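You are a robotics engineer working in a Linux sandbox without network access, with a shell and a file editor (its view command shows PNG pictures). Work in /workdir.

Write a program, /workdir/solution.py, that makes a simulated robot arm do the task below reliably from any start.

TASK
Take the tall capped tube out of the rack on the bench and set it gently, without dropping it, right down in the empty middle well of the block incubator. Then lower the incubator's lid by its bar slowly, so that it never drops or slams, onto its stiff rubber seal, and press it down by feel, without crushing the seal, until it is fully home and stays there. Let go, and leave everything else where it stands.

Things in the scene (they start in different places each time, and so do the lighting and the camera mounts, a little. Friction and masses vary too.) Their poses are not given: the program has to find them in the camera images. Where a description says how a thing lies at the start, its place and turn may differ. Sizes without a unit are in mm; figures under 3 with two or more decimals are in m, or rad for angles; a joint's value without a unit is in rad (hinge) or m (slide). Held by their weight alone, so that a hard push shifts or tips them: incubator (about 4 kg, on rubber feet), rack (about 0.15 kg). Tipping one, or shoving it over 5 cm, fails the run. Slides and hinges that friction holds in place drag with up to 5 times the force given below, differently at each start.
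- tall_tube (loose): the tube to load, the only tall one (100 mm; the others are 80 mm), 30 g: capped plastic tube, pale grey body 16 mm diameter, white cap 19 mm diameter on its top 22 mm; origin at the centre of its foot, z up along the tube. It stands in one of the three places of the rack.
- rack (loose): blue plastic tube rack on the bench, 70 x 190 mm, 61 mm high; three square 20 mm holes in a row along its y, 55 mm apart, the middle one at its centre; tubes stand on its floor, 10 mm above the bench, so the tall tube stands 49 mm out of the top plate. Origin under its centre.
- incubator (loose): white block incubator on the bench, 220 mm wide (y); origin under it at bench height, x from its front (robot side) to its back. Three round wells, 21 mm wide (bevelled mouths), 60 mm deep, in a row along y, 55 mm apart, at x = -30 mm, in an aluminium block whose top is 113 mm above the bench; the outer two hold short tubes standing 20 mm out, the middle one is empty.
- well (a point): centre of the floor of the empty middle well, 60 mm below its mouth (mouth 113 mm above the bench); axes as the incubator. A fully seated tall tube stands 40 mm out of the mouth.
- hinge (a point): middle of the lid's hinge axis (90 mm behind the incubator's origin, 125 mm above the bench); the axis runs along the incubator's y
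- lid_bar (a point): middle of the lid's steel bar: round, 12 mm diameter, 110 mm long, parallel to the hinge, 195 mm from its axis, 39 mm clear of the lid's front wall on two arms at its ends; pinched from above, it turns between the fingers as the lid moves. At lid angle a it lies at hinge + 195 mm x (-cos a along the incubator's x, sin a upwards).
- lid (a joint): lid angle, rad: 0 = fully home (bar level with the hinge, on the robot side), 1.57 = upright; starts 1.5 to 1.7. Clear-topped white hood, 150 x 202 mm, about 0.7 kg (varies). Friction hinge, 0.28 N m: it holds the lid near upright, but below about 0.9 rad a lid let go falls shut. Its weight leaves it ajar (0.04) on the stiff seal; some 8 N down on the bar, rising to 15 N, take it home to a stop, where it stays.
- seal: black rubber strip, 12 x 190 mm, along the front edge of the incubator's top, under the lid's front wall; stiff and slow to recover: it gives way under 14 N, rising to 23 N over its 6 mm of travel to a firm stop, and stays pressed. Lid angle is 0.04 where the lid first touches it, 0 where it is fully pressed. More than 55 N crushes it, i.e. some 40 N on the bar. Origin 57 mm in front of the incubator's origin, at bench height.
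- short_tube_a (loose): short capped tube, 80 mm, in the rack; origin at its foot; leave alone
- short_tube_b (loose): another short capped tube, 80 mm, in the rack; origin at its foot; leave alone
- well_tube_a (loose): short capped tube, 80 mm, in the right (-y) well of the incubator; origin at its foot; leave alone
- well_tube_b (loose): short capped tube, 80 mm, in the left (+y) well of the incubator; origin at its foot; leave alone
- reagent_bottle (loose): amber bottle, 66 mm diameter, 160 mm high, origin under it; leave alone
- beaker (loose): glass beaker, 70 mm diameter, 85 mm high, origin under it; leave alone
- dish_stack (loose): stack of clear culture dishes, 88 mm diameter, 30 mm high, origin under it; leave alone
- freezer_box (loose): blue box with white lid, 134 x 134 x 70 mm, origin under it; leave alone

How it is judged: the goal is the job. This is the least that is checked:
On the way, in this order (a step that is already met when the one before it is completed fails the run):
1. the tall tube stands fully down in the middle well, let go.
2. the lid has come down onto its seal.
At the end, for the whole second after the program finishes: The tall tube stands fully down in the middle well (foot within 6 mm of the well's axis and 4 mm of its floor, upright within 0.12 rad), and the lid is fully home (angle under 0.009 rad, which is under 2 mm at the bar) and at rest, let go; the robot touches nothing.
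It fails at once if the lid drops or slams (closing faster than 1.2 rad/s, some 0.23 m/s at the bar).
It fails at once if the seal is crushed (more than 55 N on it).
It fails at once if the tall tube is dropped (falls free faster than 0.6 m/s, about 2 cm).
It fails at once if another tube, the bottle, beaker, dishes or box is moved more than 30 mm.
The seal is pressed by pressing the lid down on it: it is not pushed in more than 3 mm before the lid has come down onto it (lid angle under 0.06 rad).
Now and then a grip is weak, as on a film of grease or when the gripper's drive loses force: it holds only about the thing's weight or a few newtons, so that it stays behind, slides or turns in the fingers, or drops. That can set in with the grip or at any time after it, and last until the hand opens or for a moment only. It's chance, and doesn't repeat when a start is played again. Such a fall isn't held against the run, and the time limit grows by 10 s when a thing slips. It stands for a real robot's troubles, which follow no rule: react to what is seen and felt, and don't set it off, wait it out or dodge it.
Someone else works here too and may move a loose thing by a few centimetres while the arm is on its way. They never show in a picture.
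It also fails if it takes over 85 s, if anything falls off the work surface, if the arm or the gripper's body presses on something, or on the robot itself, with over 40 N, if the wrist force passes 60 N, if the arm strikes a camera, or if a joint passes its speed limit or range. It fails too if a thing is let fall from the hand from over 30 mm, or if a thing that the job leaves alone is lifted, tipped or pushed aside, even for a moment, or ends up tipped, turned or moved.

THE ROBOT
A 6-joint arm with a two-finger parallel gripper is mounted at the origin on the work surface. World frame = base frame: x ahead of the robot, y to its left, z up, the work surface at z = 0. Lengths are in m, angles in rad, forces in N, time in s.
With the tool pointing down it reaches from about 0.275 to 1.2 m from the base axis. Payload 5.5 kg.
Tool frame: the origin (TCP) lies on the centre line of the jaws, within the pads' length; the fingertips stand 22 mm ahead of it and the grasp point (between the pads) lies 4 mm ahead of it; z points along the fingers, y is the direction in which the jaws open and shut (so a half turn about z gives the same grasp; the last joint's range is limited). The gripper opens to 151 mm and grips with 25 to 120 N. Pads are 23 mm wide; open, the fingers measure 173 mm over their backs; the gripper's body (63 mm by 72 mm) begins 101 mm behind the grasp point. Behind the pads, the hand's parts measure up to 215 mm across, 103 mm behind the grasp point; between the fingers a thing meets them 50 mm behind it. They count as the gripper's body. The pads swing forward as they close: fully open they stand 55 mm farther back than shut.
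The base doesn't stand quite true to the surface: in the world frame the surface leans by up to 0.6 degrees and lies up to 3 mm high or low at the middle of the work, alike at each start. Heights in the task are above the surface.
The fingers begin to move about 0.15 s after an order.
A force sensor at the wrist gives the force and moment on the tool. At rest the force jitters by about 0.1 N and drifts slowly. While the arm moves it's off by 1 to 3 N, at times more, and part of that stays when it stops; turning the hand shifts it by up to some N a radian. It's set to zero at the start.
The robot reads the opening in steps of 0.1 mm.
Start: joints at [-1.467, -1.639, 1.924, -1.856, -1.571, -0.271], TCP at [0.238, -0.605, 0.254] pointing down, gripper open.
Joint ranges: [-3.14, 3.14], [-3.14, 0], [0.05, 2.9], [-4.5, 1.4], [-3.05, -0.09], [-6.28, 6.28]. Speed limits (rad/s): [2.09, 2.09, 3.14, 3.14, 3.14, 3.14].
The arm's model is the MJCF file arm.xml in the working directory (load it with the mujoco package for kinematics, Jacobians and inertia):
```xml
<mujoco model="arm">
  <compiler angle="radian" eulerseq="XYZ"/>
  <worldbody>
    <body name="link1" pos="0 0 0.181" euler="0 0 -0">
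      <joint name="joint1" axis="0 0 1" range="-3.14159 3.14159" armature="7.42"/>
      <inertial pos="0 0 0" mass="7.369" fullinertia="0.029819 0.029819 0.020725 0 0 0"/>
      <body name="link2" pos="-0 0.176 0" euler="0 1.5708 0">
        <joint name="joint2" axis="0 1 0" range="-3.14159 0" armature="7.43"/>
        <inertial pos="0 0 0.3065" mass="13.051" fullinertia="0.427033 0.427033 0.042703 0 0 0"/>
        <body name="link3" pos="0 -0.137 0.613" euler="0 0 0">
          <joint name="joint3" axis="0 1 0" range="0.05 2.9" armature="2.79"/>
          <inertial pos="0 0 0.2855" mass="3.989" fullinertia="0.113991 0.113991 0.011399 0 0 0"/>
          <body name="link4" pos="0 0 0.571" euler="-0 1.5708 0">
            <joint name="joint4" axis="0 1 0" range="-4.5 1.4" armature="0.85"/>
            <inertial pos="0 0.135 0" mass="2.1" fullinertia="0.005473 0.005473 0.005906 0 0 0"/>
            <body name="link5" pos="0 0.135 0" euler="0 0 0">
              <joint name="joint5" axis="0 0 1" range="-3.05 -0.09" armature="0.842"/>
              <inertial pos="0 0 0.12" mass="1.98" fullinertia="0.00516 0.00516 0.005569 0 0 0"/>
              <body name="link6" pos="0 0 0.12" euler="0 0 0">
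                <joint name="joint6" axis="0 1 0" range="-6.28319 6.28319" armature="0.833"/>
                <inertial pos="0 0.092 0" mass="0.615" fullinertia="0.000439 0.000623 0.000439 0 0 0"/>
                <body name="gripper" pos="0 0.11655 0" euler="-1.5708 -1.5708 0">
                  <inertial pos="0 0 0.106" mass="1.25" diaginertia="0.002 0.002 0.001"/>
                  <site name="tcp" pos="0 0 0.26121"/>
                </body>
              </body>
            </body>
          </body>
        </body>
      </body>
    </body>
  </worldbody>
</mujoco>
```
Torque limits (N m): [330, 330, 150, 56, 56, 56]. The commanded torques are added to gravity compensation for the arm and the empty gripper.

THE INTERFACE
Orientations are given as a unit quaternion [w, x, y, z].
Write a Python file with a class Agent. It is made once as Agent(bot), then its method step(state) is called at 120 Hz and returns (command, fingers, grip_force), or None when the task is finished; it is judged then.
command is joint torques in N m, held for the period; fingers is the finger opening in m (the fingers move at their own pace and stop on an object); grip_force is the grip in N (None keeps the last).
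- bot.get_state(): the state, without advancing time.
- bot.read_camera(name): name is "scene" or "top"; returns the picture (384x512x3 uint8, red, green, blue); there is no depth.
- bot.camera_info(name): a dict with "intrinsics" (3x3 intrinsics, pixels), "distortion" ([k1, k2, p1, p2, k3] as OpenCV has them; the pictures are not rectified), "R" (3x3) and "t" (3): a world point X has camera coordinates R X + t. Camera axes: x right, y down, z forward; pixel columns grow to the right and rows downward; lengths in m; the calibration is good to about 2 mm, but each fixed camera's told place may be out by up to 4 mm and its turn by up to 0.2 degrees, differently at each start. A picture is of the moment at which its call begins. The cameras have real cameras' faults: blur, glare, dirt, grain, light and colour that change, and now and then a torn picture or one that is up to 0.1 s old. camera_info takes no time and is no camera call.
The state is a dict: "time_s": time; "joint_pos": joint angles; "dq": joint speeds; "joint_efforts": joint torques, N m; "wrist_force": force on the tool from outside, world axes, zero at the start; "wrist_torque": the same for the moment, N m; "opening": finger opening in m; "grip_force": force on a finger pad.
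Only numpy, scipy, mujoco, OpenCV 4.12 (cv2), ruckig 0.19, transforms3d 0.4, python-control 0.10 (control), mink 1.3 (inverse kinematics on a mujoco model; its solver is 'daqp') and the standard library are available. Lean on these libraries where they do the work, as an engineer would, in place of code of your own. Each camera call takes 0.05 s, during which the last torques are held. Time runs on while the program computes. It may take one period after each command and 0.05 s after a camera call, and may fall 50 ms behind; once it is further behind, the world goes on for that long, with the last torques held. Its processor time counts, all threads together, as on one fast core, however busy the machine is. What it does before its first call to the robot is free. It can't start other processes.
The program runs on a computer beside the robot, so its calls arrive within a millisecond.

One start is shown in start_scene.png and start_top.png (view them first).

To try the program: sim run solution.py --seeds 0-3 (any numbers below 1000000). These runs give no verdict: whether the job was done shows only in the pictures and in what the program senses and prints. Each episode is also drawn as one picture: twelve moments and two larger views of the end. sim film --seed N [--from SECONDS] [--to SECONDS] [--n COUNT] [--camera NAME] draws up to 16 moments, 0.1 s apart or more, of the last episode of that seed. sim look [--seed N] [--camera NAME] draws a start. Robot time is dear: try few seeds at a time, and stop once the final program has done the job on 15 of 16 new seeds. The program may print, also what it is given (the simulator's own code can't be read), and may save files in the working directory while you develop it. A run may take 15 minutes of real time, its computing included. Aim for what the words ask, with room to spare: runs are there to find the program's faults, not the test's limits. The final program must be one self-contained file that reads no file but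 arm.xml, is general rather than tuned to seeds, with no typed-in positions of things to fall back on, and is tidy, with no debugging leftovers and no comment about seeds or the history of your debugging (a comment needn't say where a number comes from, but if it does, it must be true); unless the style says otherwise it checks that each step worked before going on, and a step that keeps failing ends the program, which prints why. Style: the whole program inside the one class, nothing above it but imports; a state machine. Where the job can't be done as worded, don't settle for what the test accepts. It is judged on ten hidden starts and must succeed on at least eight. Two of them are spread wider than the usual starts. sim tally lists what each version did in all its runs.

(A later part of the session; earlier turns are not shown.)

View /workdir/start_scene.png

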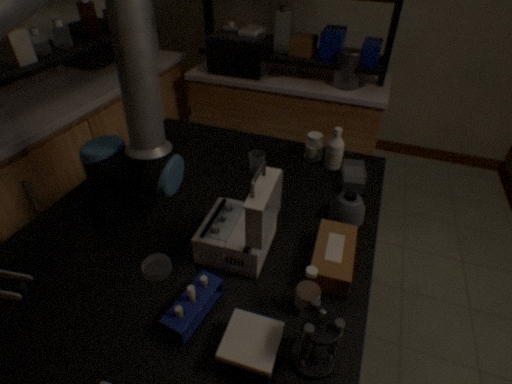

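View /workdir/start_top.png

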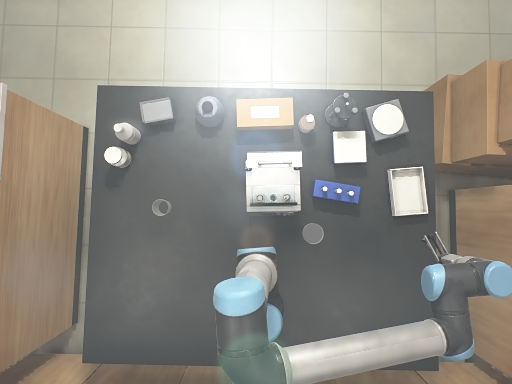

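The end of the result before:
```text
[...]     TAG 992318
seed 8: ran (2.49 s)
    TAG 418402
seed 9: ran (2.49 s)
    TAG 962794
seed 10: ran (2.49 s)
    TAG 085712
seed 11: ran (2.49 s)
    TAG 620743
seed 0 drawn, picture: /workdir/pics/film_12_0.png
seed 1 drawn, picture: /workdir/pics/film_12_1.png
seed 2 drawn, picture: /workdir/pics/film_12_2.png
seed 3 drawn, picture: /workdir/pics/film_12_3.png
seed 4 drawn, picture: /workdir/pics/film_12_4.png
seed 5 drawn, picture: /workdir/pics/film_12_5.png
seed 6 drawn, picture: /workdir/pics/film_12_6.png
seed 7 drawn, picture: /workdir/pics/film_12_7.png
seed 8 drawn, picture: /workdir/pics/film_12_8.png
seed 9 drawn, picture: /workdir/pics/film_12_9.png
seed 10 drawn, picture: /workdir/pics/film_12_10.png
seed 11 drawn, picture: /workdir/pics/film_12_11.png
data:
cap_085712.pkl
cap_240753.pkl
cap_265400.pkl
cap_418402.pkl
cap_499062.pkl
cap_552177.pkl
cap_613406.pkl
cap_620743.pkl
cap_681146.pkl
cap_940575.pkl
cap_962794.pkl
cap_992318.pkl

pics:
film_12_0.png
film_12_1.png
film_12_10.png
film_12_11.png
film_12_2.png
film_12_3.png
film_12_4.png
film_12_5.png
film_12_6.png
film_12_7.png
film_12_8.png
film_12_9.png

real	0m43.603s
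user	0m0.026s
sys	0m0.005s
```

```bash
cd /workdir; i=0; for t in $(grep TAG cap.log | awk '{print $2}'); do mv data/cap_$t.pkl data/s$i.pkl; i=$((i+1)); done
cat > mont.py <<'E'
import pickle,numpy as np,cv2
for c in ('top','scene'):
    T=[]
    for i in range(12):
        info,im=pickle.load(open(f'data/s{i}.pkl','rb'))
        T.append(np.median(im[c],0).astype(np.uint8)[...,::-1])
        if i<3: print(c,-info[c]['R'].T@info[c]['t'])
    cv2.imwrite(f'm_{c}.png',np.vstack([np.hstack(T[j*3:j*3+3]) for j in range(4)]))
E
python mont.py
```

View /workdir/m_top.png

View /workdir/m_scene.png

View /workdir/pics/film_12_0.png

```text
top [0.41261593 0.02719263 1.68585327]
top [0.39766863 0.03691953 1.70859596]
top [0.40735634 0.05481894 1.71170607]
scene [ 0.84163779 -0.78092449  0.86461699]
scene [ 0.84342899 -0.80277658  0.82806327]
scene [ 0.86154094 -0.77632997  0.85231267]
```

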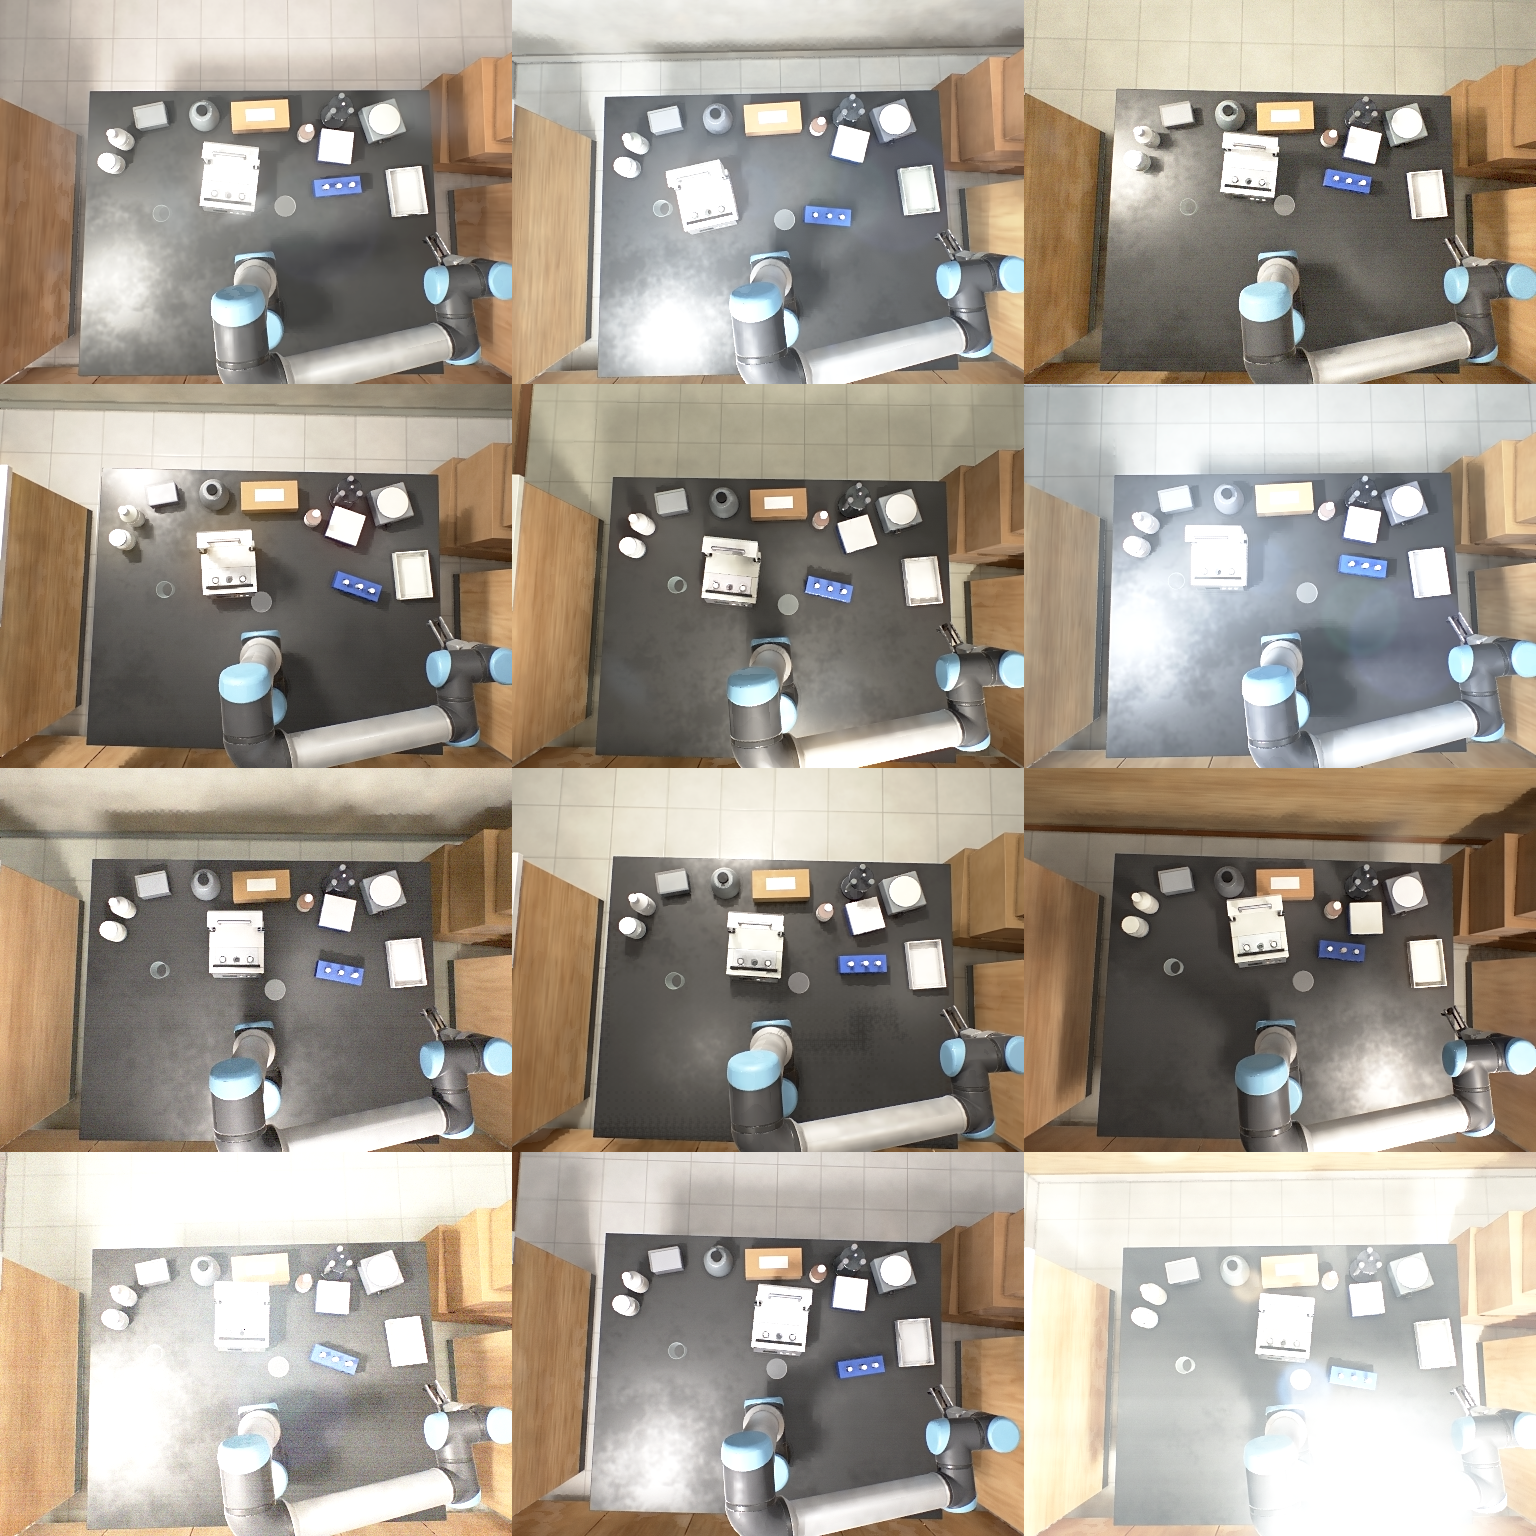

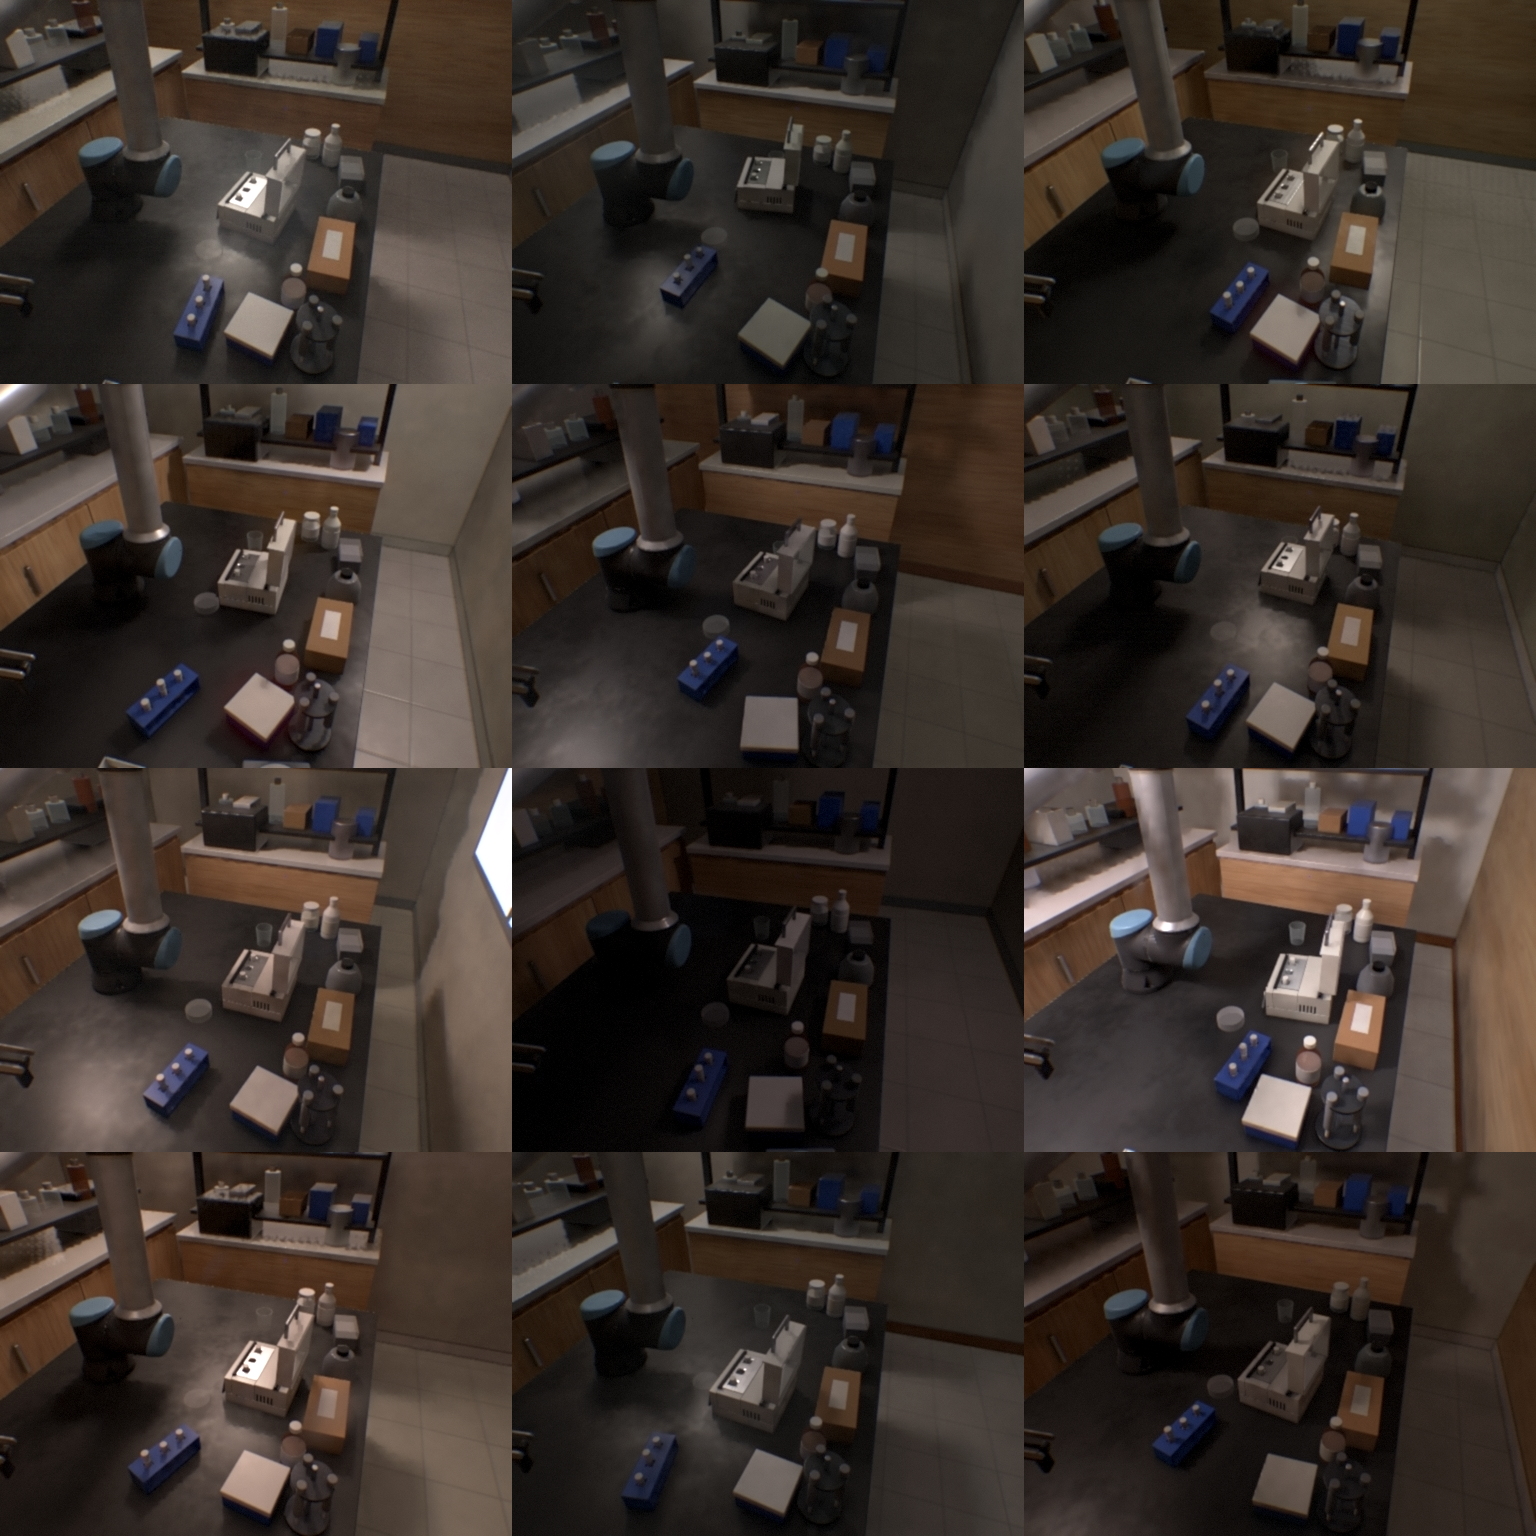

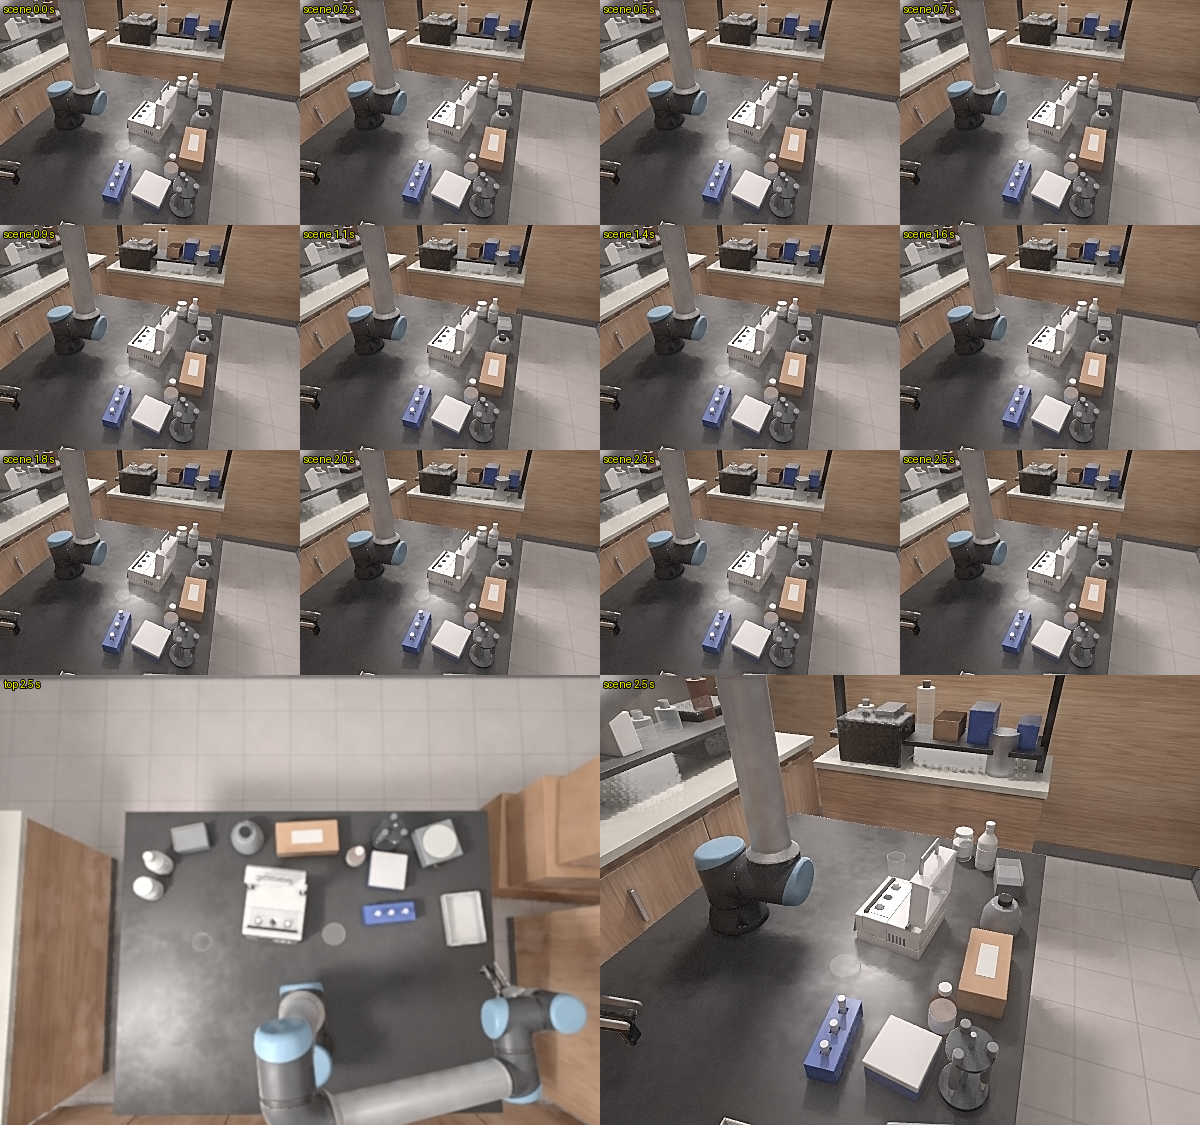

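```bash
cd /workdir; cat > zoom.py <<'E'
import pickle,numpy as np,cv2
top=[(230,180),(192,198),(226,168),(228,180),(218,187),(194,173),(236,177),(243,178),(234,163),(242,163),(270,167),(260,175)]
sc=[(262,192),(260,168),(275,185),(258,178),(262,182),(274,172),(264,198),(257,193),(280,200),(268,207),(247,222),(260,210)]
for c,P,h in (('top',top,48),('scene',sc,60)):
    T=[]
    for i in range(12):
        info,im=pickle.load(open(f'data/s{i}.pkl','rb'))
        a=np.mean(im[c],0)[...,::-1]; x,y=P[i]
        a=a[y-h:y+h,x-h:x+h]; a=(a-a.min())/(a.max()-a.min())*255
        T.append(cv2.resize(a,(480,480),interpolation=cv2.INTER_CUBIC))
    cv2.imwrite(f'm_{c}.png',np.vstack([np.hstack(T[j*4:j*4+4]) for j in range(3)]))
E
python zoom.py
```

View /workdir/m_top.png

View /workdir/m_scene.png

```text
[ WARN:0@0.238] global loadsave.cpp:1063 imwrite_ Unsupported depth image for selected encoder is fallbacked to CV_8U.
```

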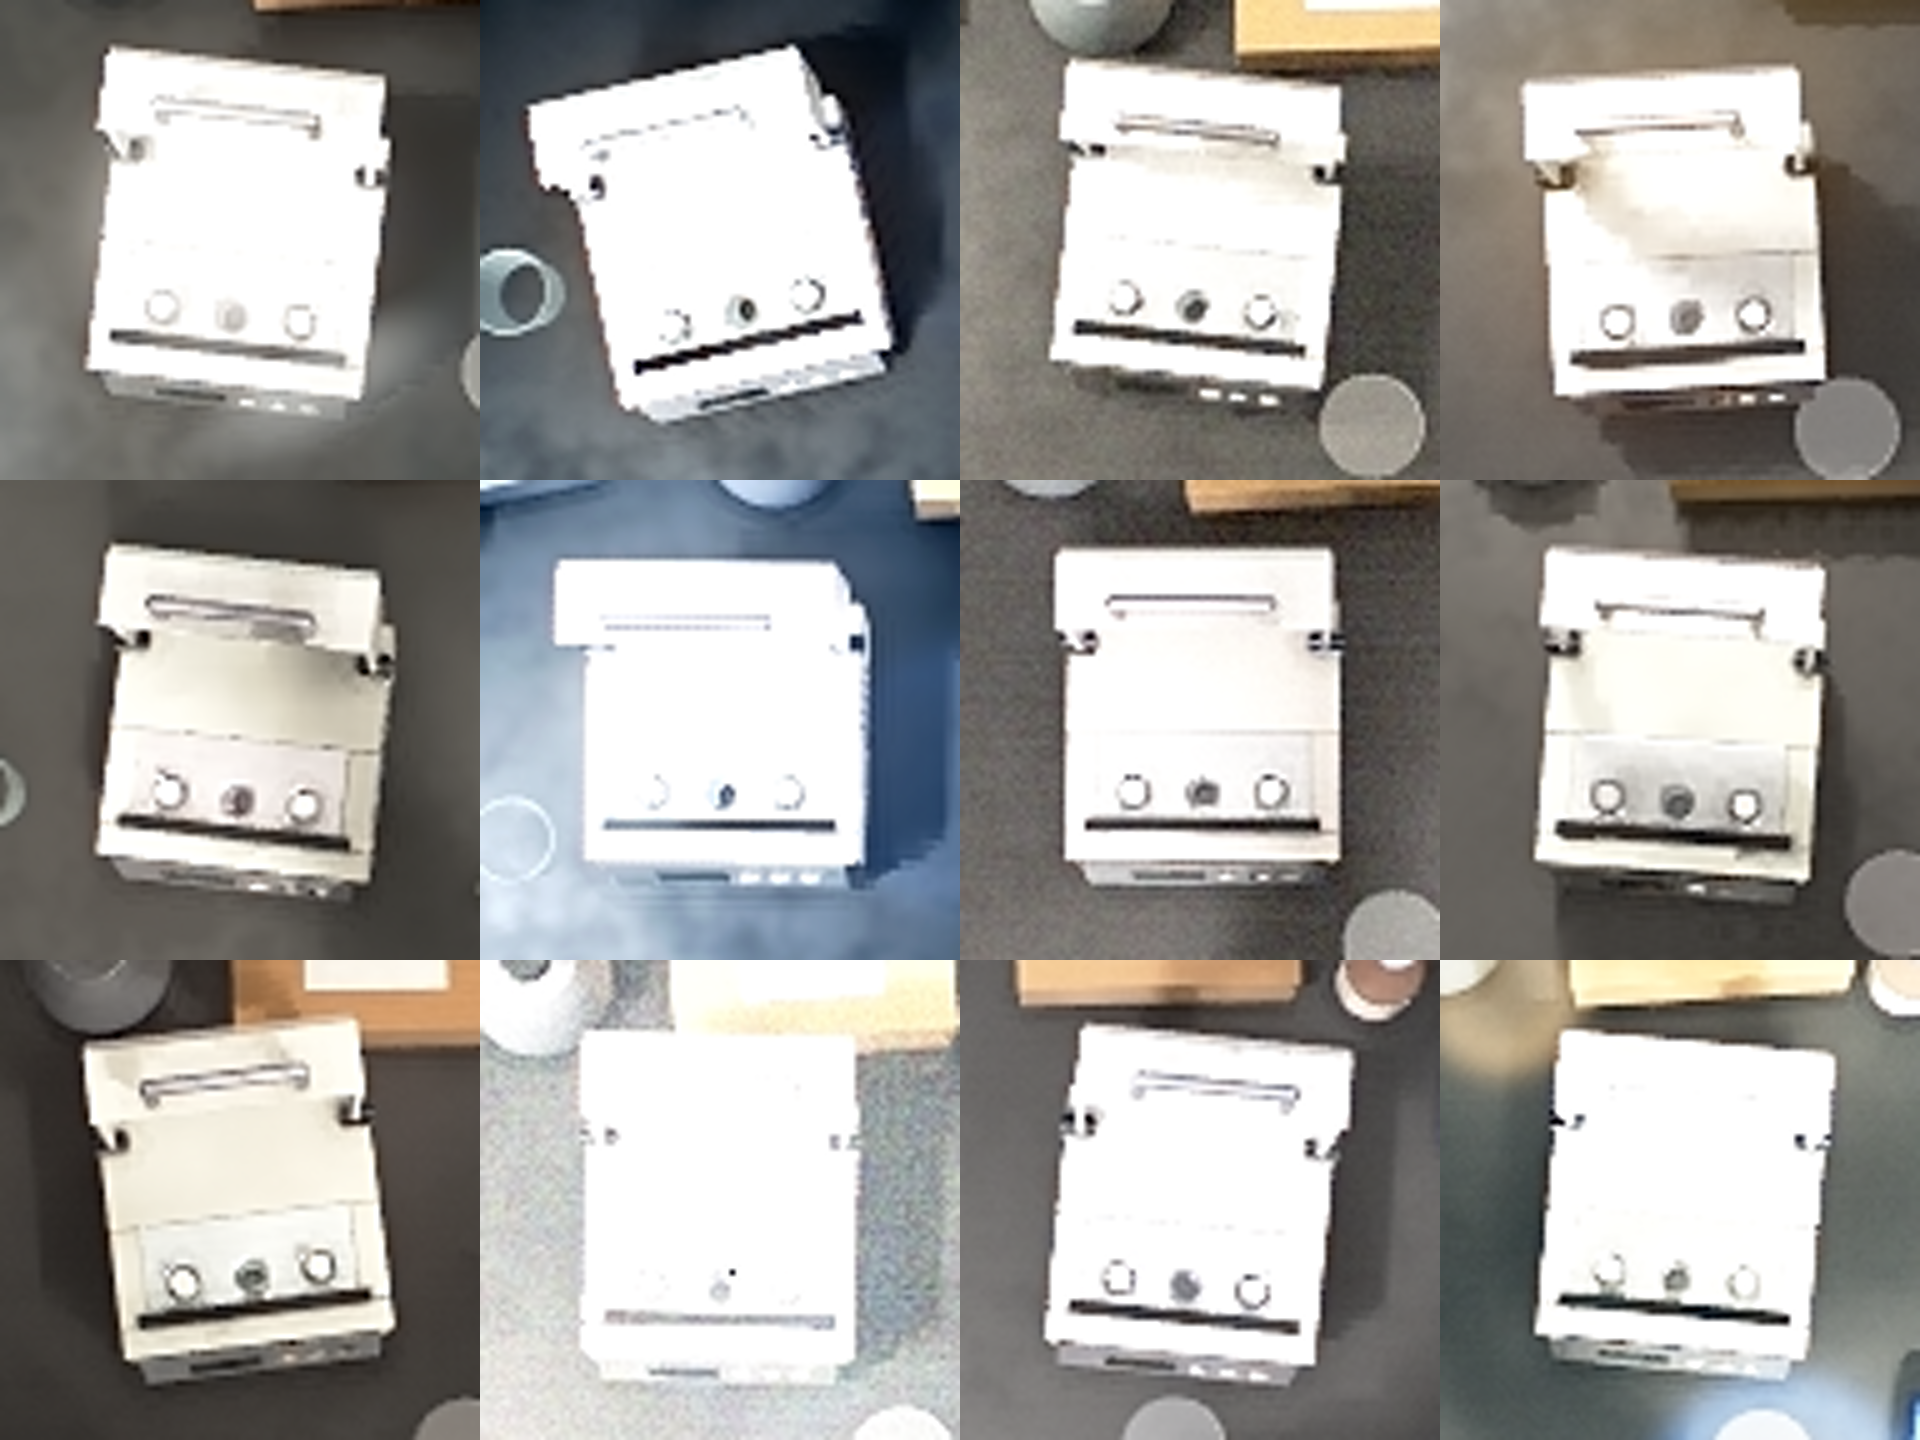

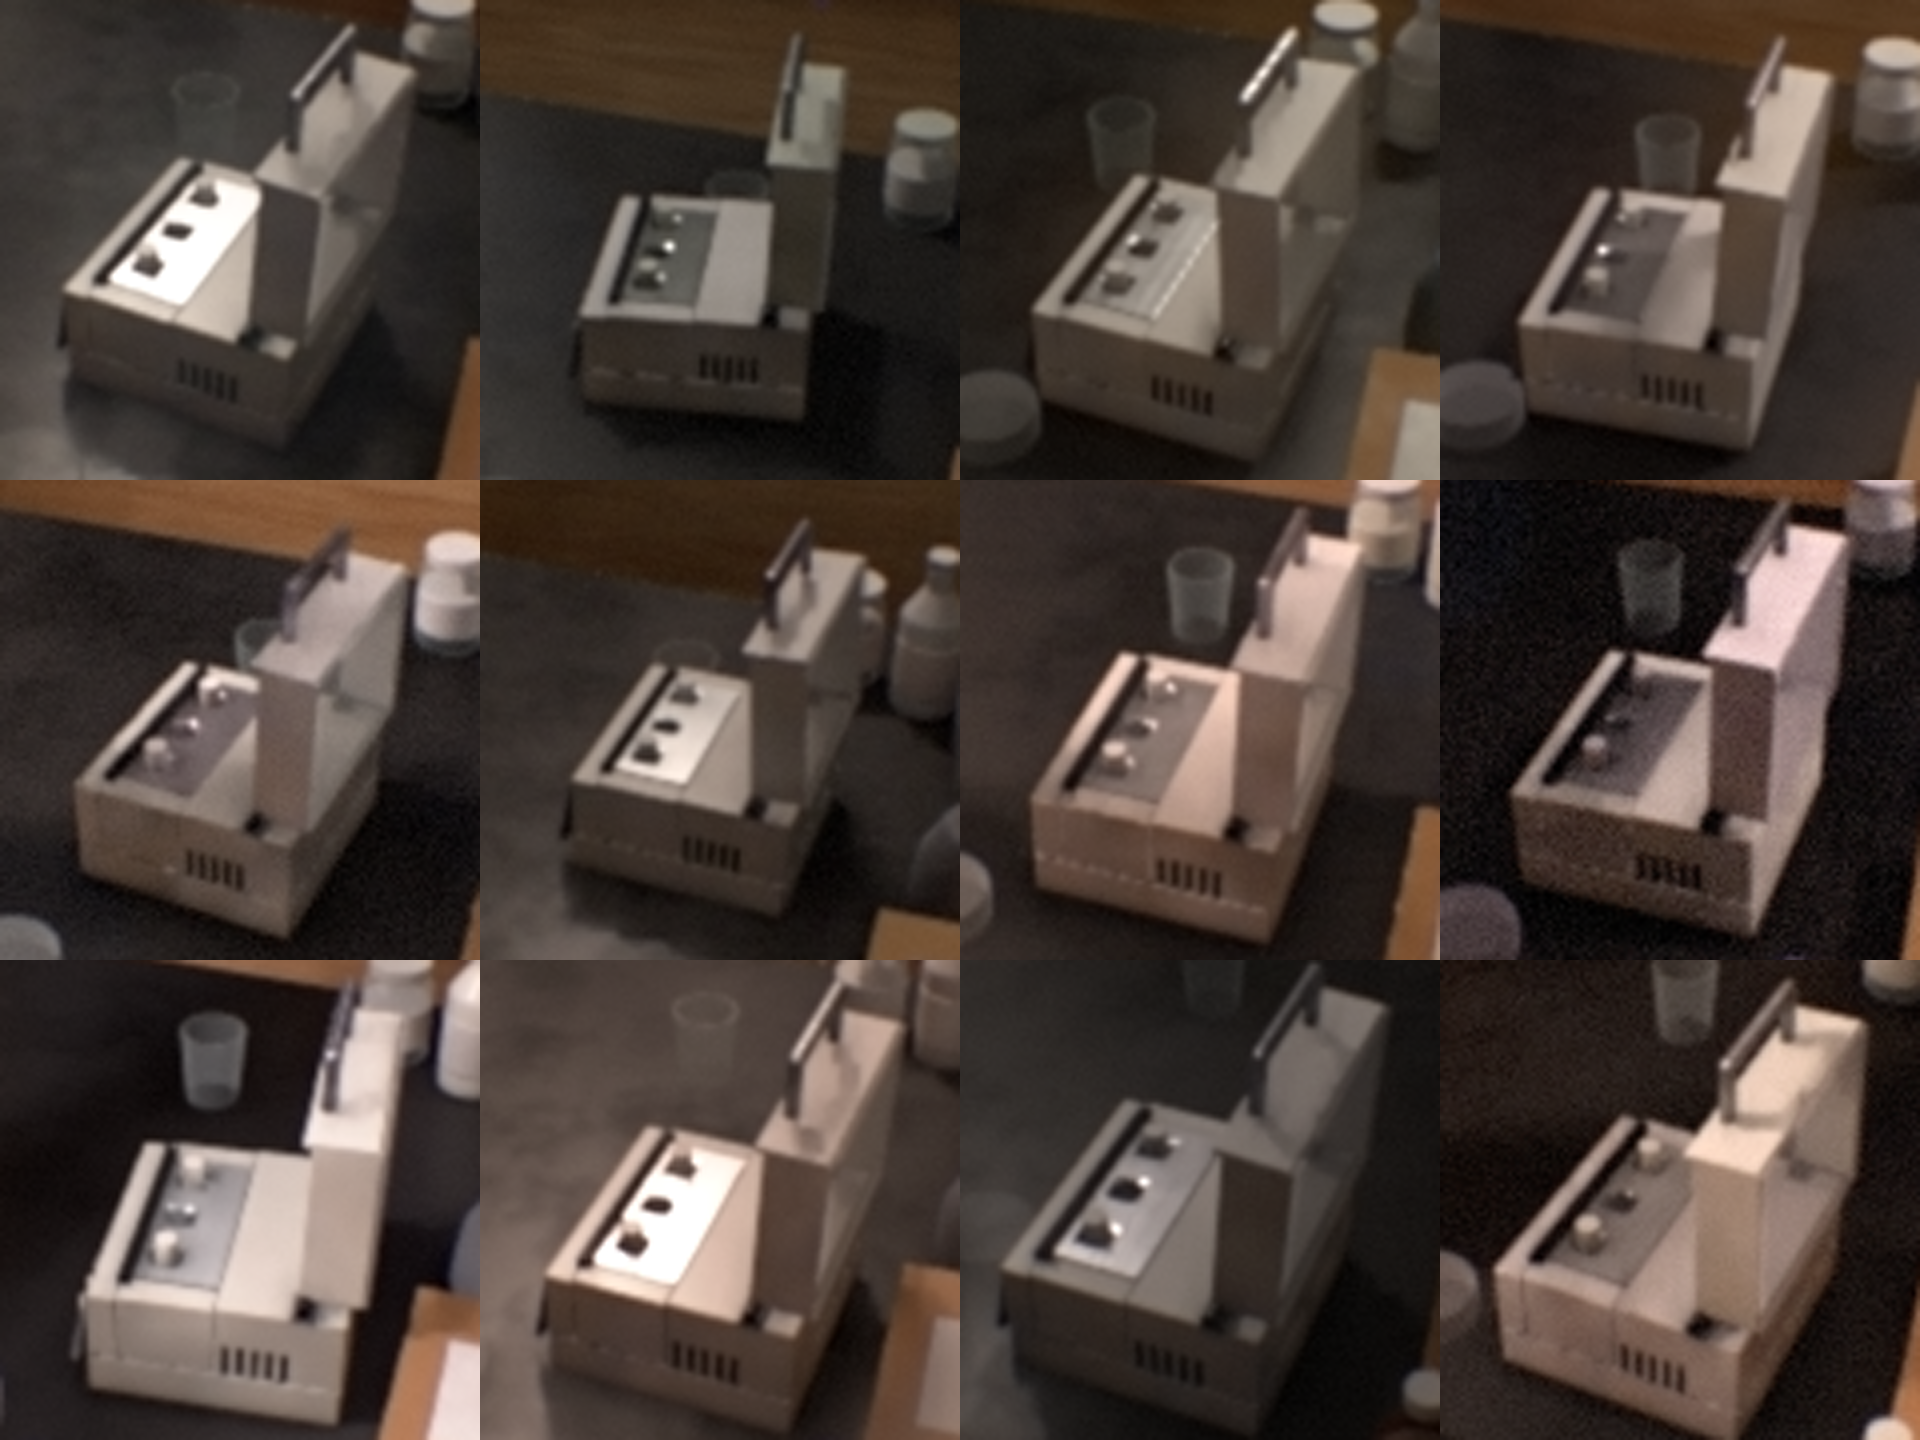

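```bash
cd /workdir; cat > zoom.py <<'E'
import pickle,numpy as np,cv2
top=[(338,186),(316,216),(324,181),(357,202),(317,205),(339,183),(340,204),(351,196),(318,183),(334,206),(349,214),(329,225)]
sc=[(200,312),(178,276),(216,297),(164,316),(197,285),(195,318),(177,312),(189,320),(220,297),(165,307),(138,320),(161,281)]
for c,P,h in (('top',top,32),('scene',sc,48)):
    T=[]
    for i in range(12):
        info,im=pickle.load(open(f'data/s{i}.pkl','rb'))
        a=np.mean(im[c],0)[...,::-1]; x,y=P[i]
        print(c,i,np.round([x.mean() for x in im[c]],1), np.std(im[c],0).mean().round(1), [np.round(cv2.phaseCorrelate(im[c][0][...,1].astype('f'),x[...,1].astype('f'))[0],2).tolist() for x in im[c][1:5]])
        a=a[y-h:y+h,x-h:x+h]; a=(a-a.min())/(a.max()-a.min())*255
        T.append(cv2.resize(a,(400,400),interpolation=cv2.INTER_CUBIC))
    cv2.imwrite(f'm_{c}.png',np.vstack([np.hstack(T[j*4:j*4+4]) for j in range(3)]))
E
python zoom.py
```

View /workdir/m_top.png

View /workdir/m_scene.png

```text
top 0 [149.3 149.3 151.1 147.9 149.3 149.3 149.3 149.6] 0.9 [[0.0, -0.0], [-0.0, -0.01], [0.0, -0.01], [-0.0, -0.0]]
top 1 [171.7 171.1 171.1 171.1 169.  171.1 171.1 171. ] 1.0 [[-0.0, -0.0], [-0.01, 0.0], [-0.0, 0.0], [-0.01, 0.01]]
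top 2 [142.5 142.8 141.6 141.  141.3 142.7 142.3 140.2] 9.8 [[-0.03, -0.01], [-0.03, -0.0], [-0.02, 0.02], [-0.01, -0.02]]
top 3 [131.2 131.  131.4 131.5 131.2 131.8 132.1 131.3] 2.3 [[-0.02, -0.0], [-0.02, 0.01], [-0.01, 0.0], [-0.01, 0.01]]
top 4 [129.5 124.1 123.8 127.7 127.8 126.4 124.3 126.5] 4.2 [[-0.01, 0.01], [-0.01, 0.01], [-0.01, 0.0], [-0.01, 0.0]]
top 5 [178.1 178.1 178.1 178.1 178.3 179.1 177.6 178.1] 0.5 [[-0.01, 0.0], [-0.01, -0.0], [-0.02, -0.0], [-0.01, -0.0]]
top 6 [133.2 135.8 136.7 133.3 132.2 135.5 136.6 135.2] 10.8 [[-0.0, 0.0], [0.01, -0.0], [0.01, 0.0], [-0.0, 0.02]]
top 7 [136.9 134.  134.1 136.6 134.9 134.2 132.4 134.7] 1.5 [[-0.01, -0.0], [-0.01, -0.0], [-0.01, -0.01], [-0.01, -0.0]]
top 8 [108.5 110.4 109.1 103.  104.4 111.6 110.7 103.6] 5.8 [[-0.01, 0.03], [-0.01, 0.02], [-0.01, 0.01], [-0.02, 0.01]]
top 9 [204.7 206.  205.  206.1 207.  205.9 205.7 205.6] 12.2 [[-0.01, -0.03], [-0.04, 0.01], [0.0, -0.06], [-0.03, -0.05]]
top 10 [146.9 146.3 146.3 145.4 147.4 145.3 143.1 146.3] 2.7 [[-0.01, 0.01], [-0.01, 0.0], [-0.01, 0.01], [-0.02, 0.0]]
top 11 [212.4 227.7 229.9 221.9 217.9 219.  224.1 228.7] 14.3 [[-0.03, -0.05], [-0.01, -0.02], [-0.03, 0.03], [-0.03, 0.02]]
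scene 0 [59.7 61.  60.6 57.9 59.1 60.7 60.8 61.1] 5.7 [[0.02, 0.03], [-0.01, 0.02], [0.01, 0.01], [-0.01, 0.01]]
scene 1 [39.3 38.7 38.5 39.2 38.8 38.8 38.8 39.9] 3.1 [[0.0, 0.02], [0.02, 0.03], [-0.0, 0.03], [-0.0, 0.04]]
scene 2 [49.5 49.5 51.  48.9 51.2 49.2 48.5 49.6] 3.0 [[-0.01, 0.01], [0.0, 0.02], [0.01, 0.01], [0.0, 0.03]]
scene 3 [63.5 64.2 65.7 65.  63.7 65.3 64.3 64.3] 2.9 [[0.01, 0.03], [0.01, 0.02], [-0.0, 0.03], [-0.02, 0.02]]
scene 4 [40.8 40.7 41.3 41.7 41.6 40.  41.5 40.6] 3.6 [[-0.01, 0.02], [-0.0, 0.02], [0.0, 0.03], [-0.0, 0.01]]
scene 5 [40.9 41.3 42.5 43.2 41.1 40.7 41.1 41. ] 3.4 [[0.0, -0.02], [0.0, 0.0], [0.02, 0.02], [0.0, 0.01]]
scene 6 [69.8 69.8 69.6 69.8 69.6 70.  69.4 70.8] 2.5 [[0.01, 0.02], [0.0, 0.01], [0.0, 0.01], [-0.0, 0.02]]
scene 7 [22.4 21.5 21.5 21.5 21.5 20.8 21.5 21.5] 3.5 [[-0.01, 0.01], [0.01, 0.02], [-0.01, 0.01], [-0.0, 0.03]]
scene 8 [81.6 81.6 81.6 81.6 84.6 81.6 82.9 81.6] 2.4 [[0.0, 0.02], [-0.01, 0.02], [0.0, -0.0], [-0.0, 0.01]]
scene 9 [59.  60.1 60.  60.  60.  60.  60.1 60.7] 2.5 [[-0.01, 0.0], [0.01, -0.0], [-0.01, 0.0], [-0.0, 0.01]]
scene 10 [40.6 41.2 40.6 40.6 40.6 40.4 40.6 40.6] 2.8 [[-0.01, 0.02], [-0.02, 0.03], [-0.0, 0.02], [-0.02, 0.01]]
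scene 11 [32.4 32.6 32.8 32.8 32.8 34.1 32.8 32.4] 3.1 [[0.0, -0.0], [-0.0, 0.01], [-0.02, 0.01], [-0.02, 0.02]]
[ WARN:0@0.461] global loadsave.cpp:1063 imwrite_ Unsupported depth image for selected encoder is fallbacked to CV_8U.
```

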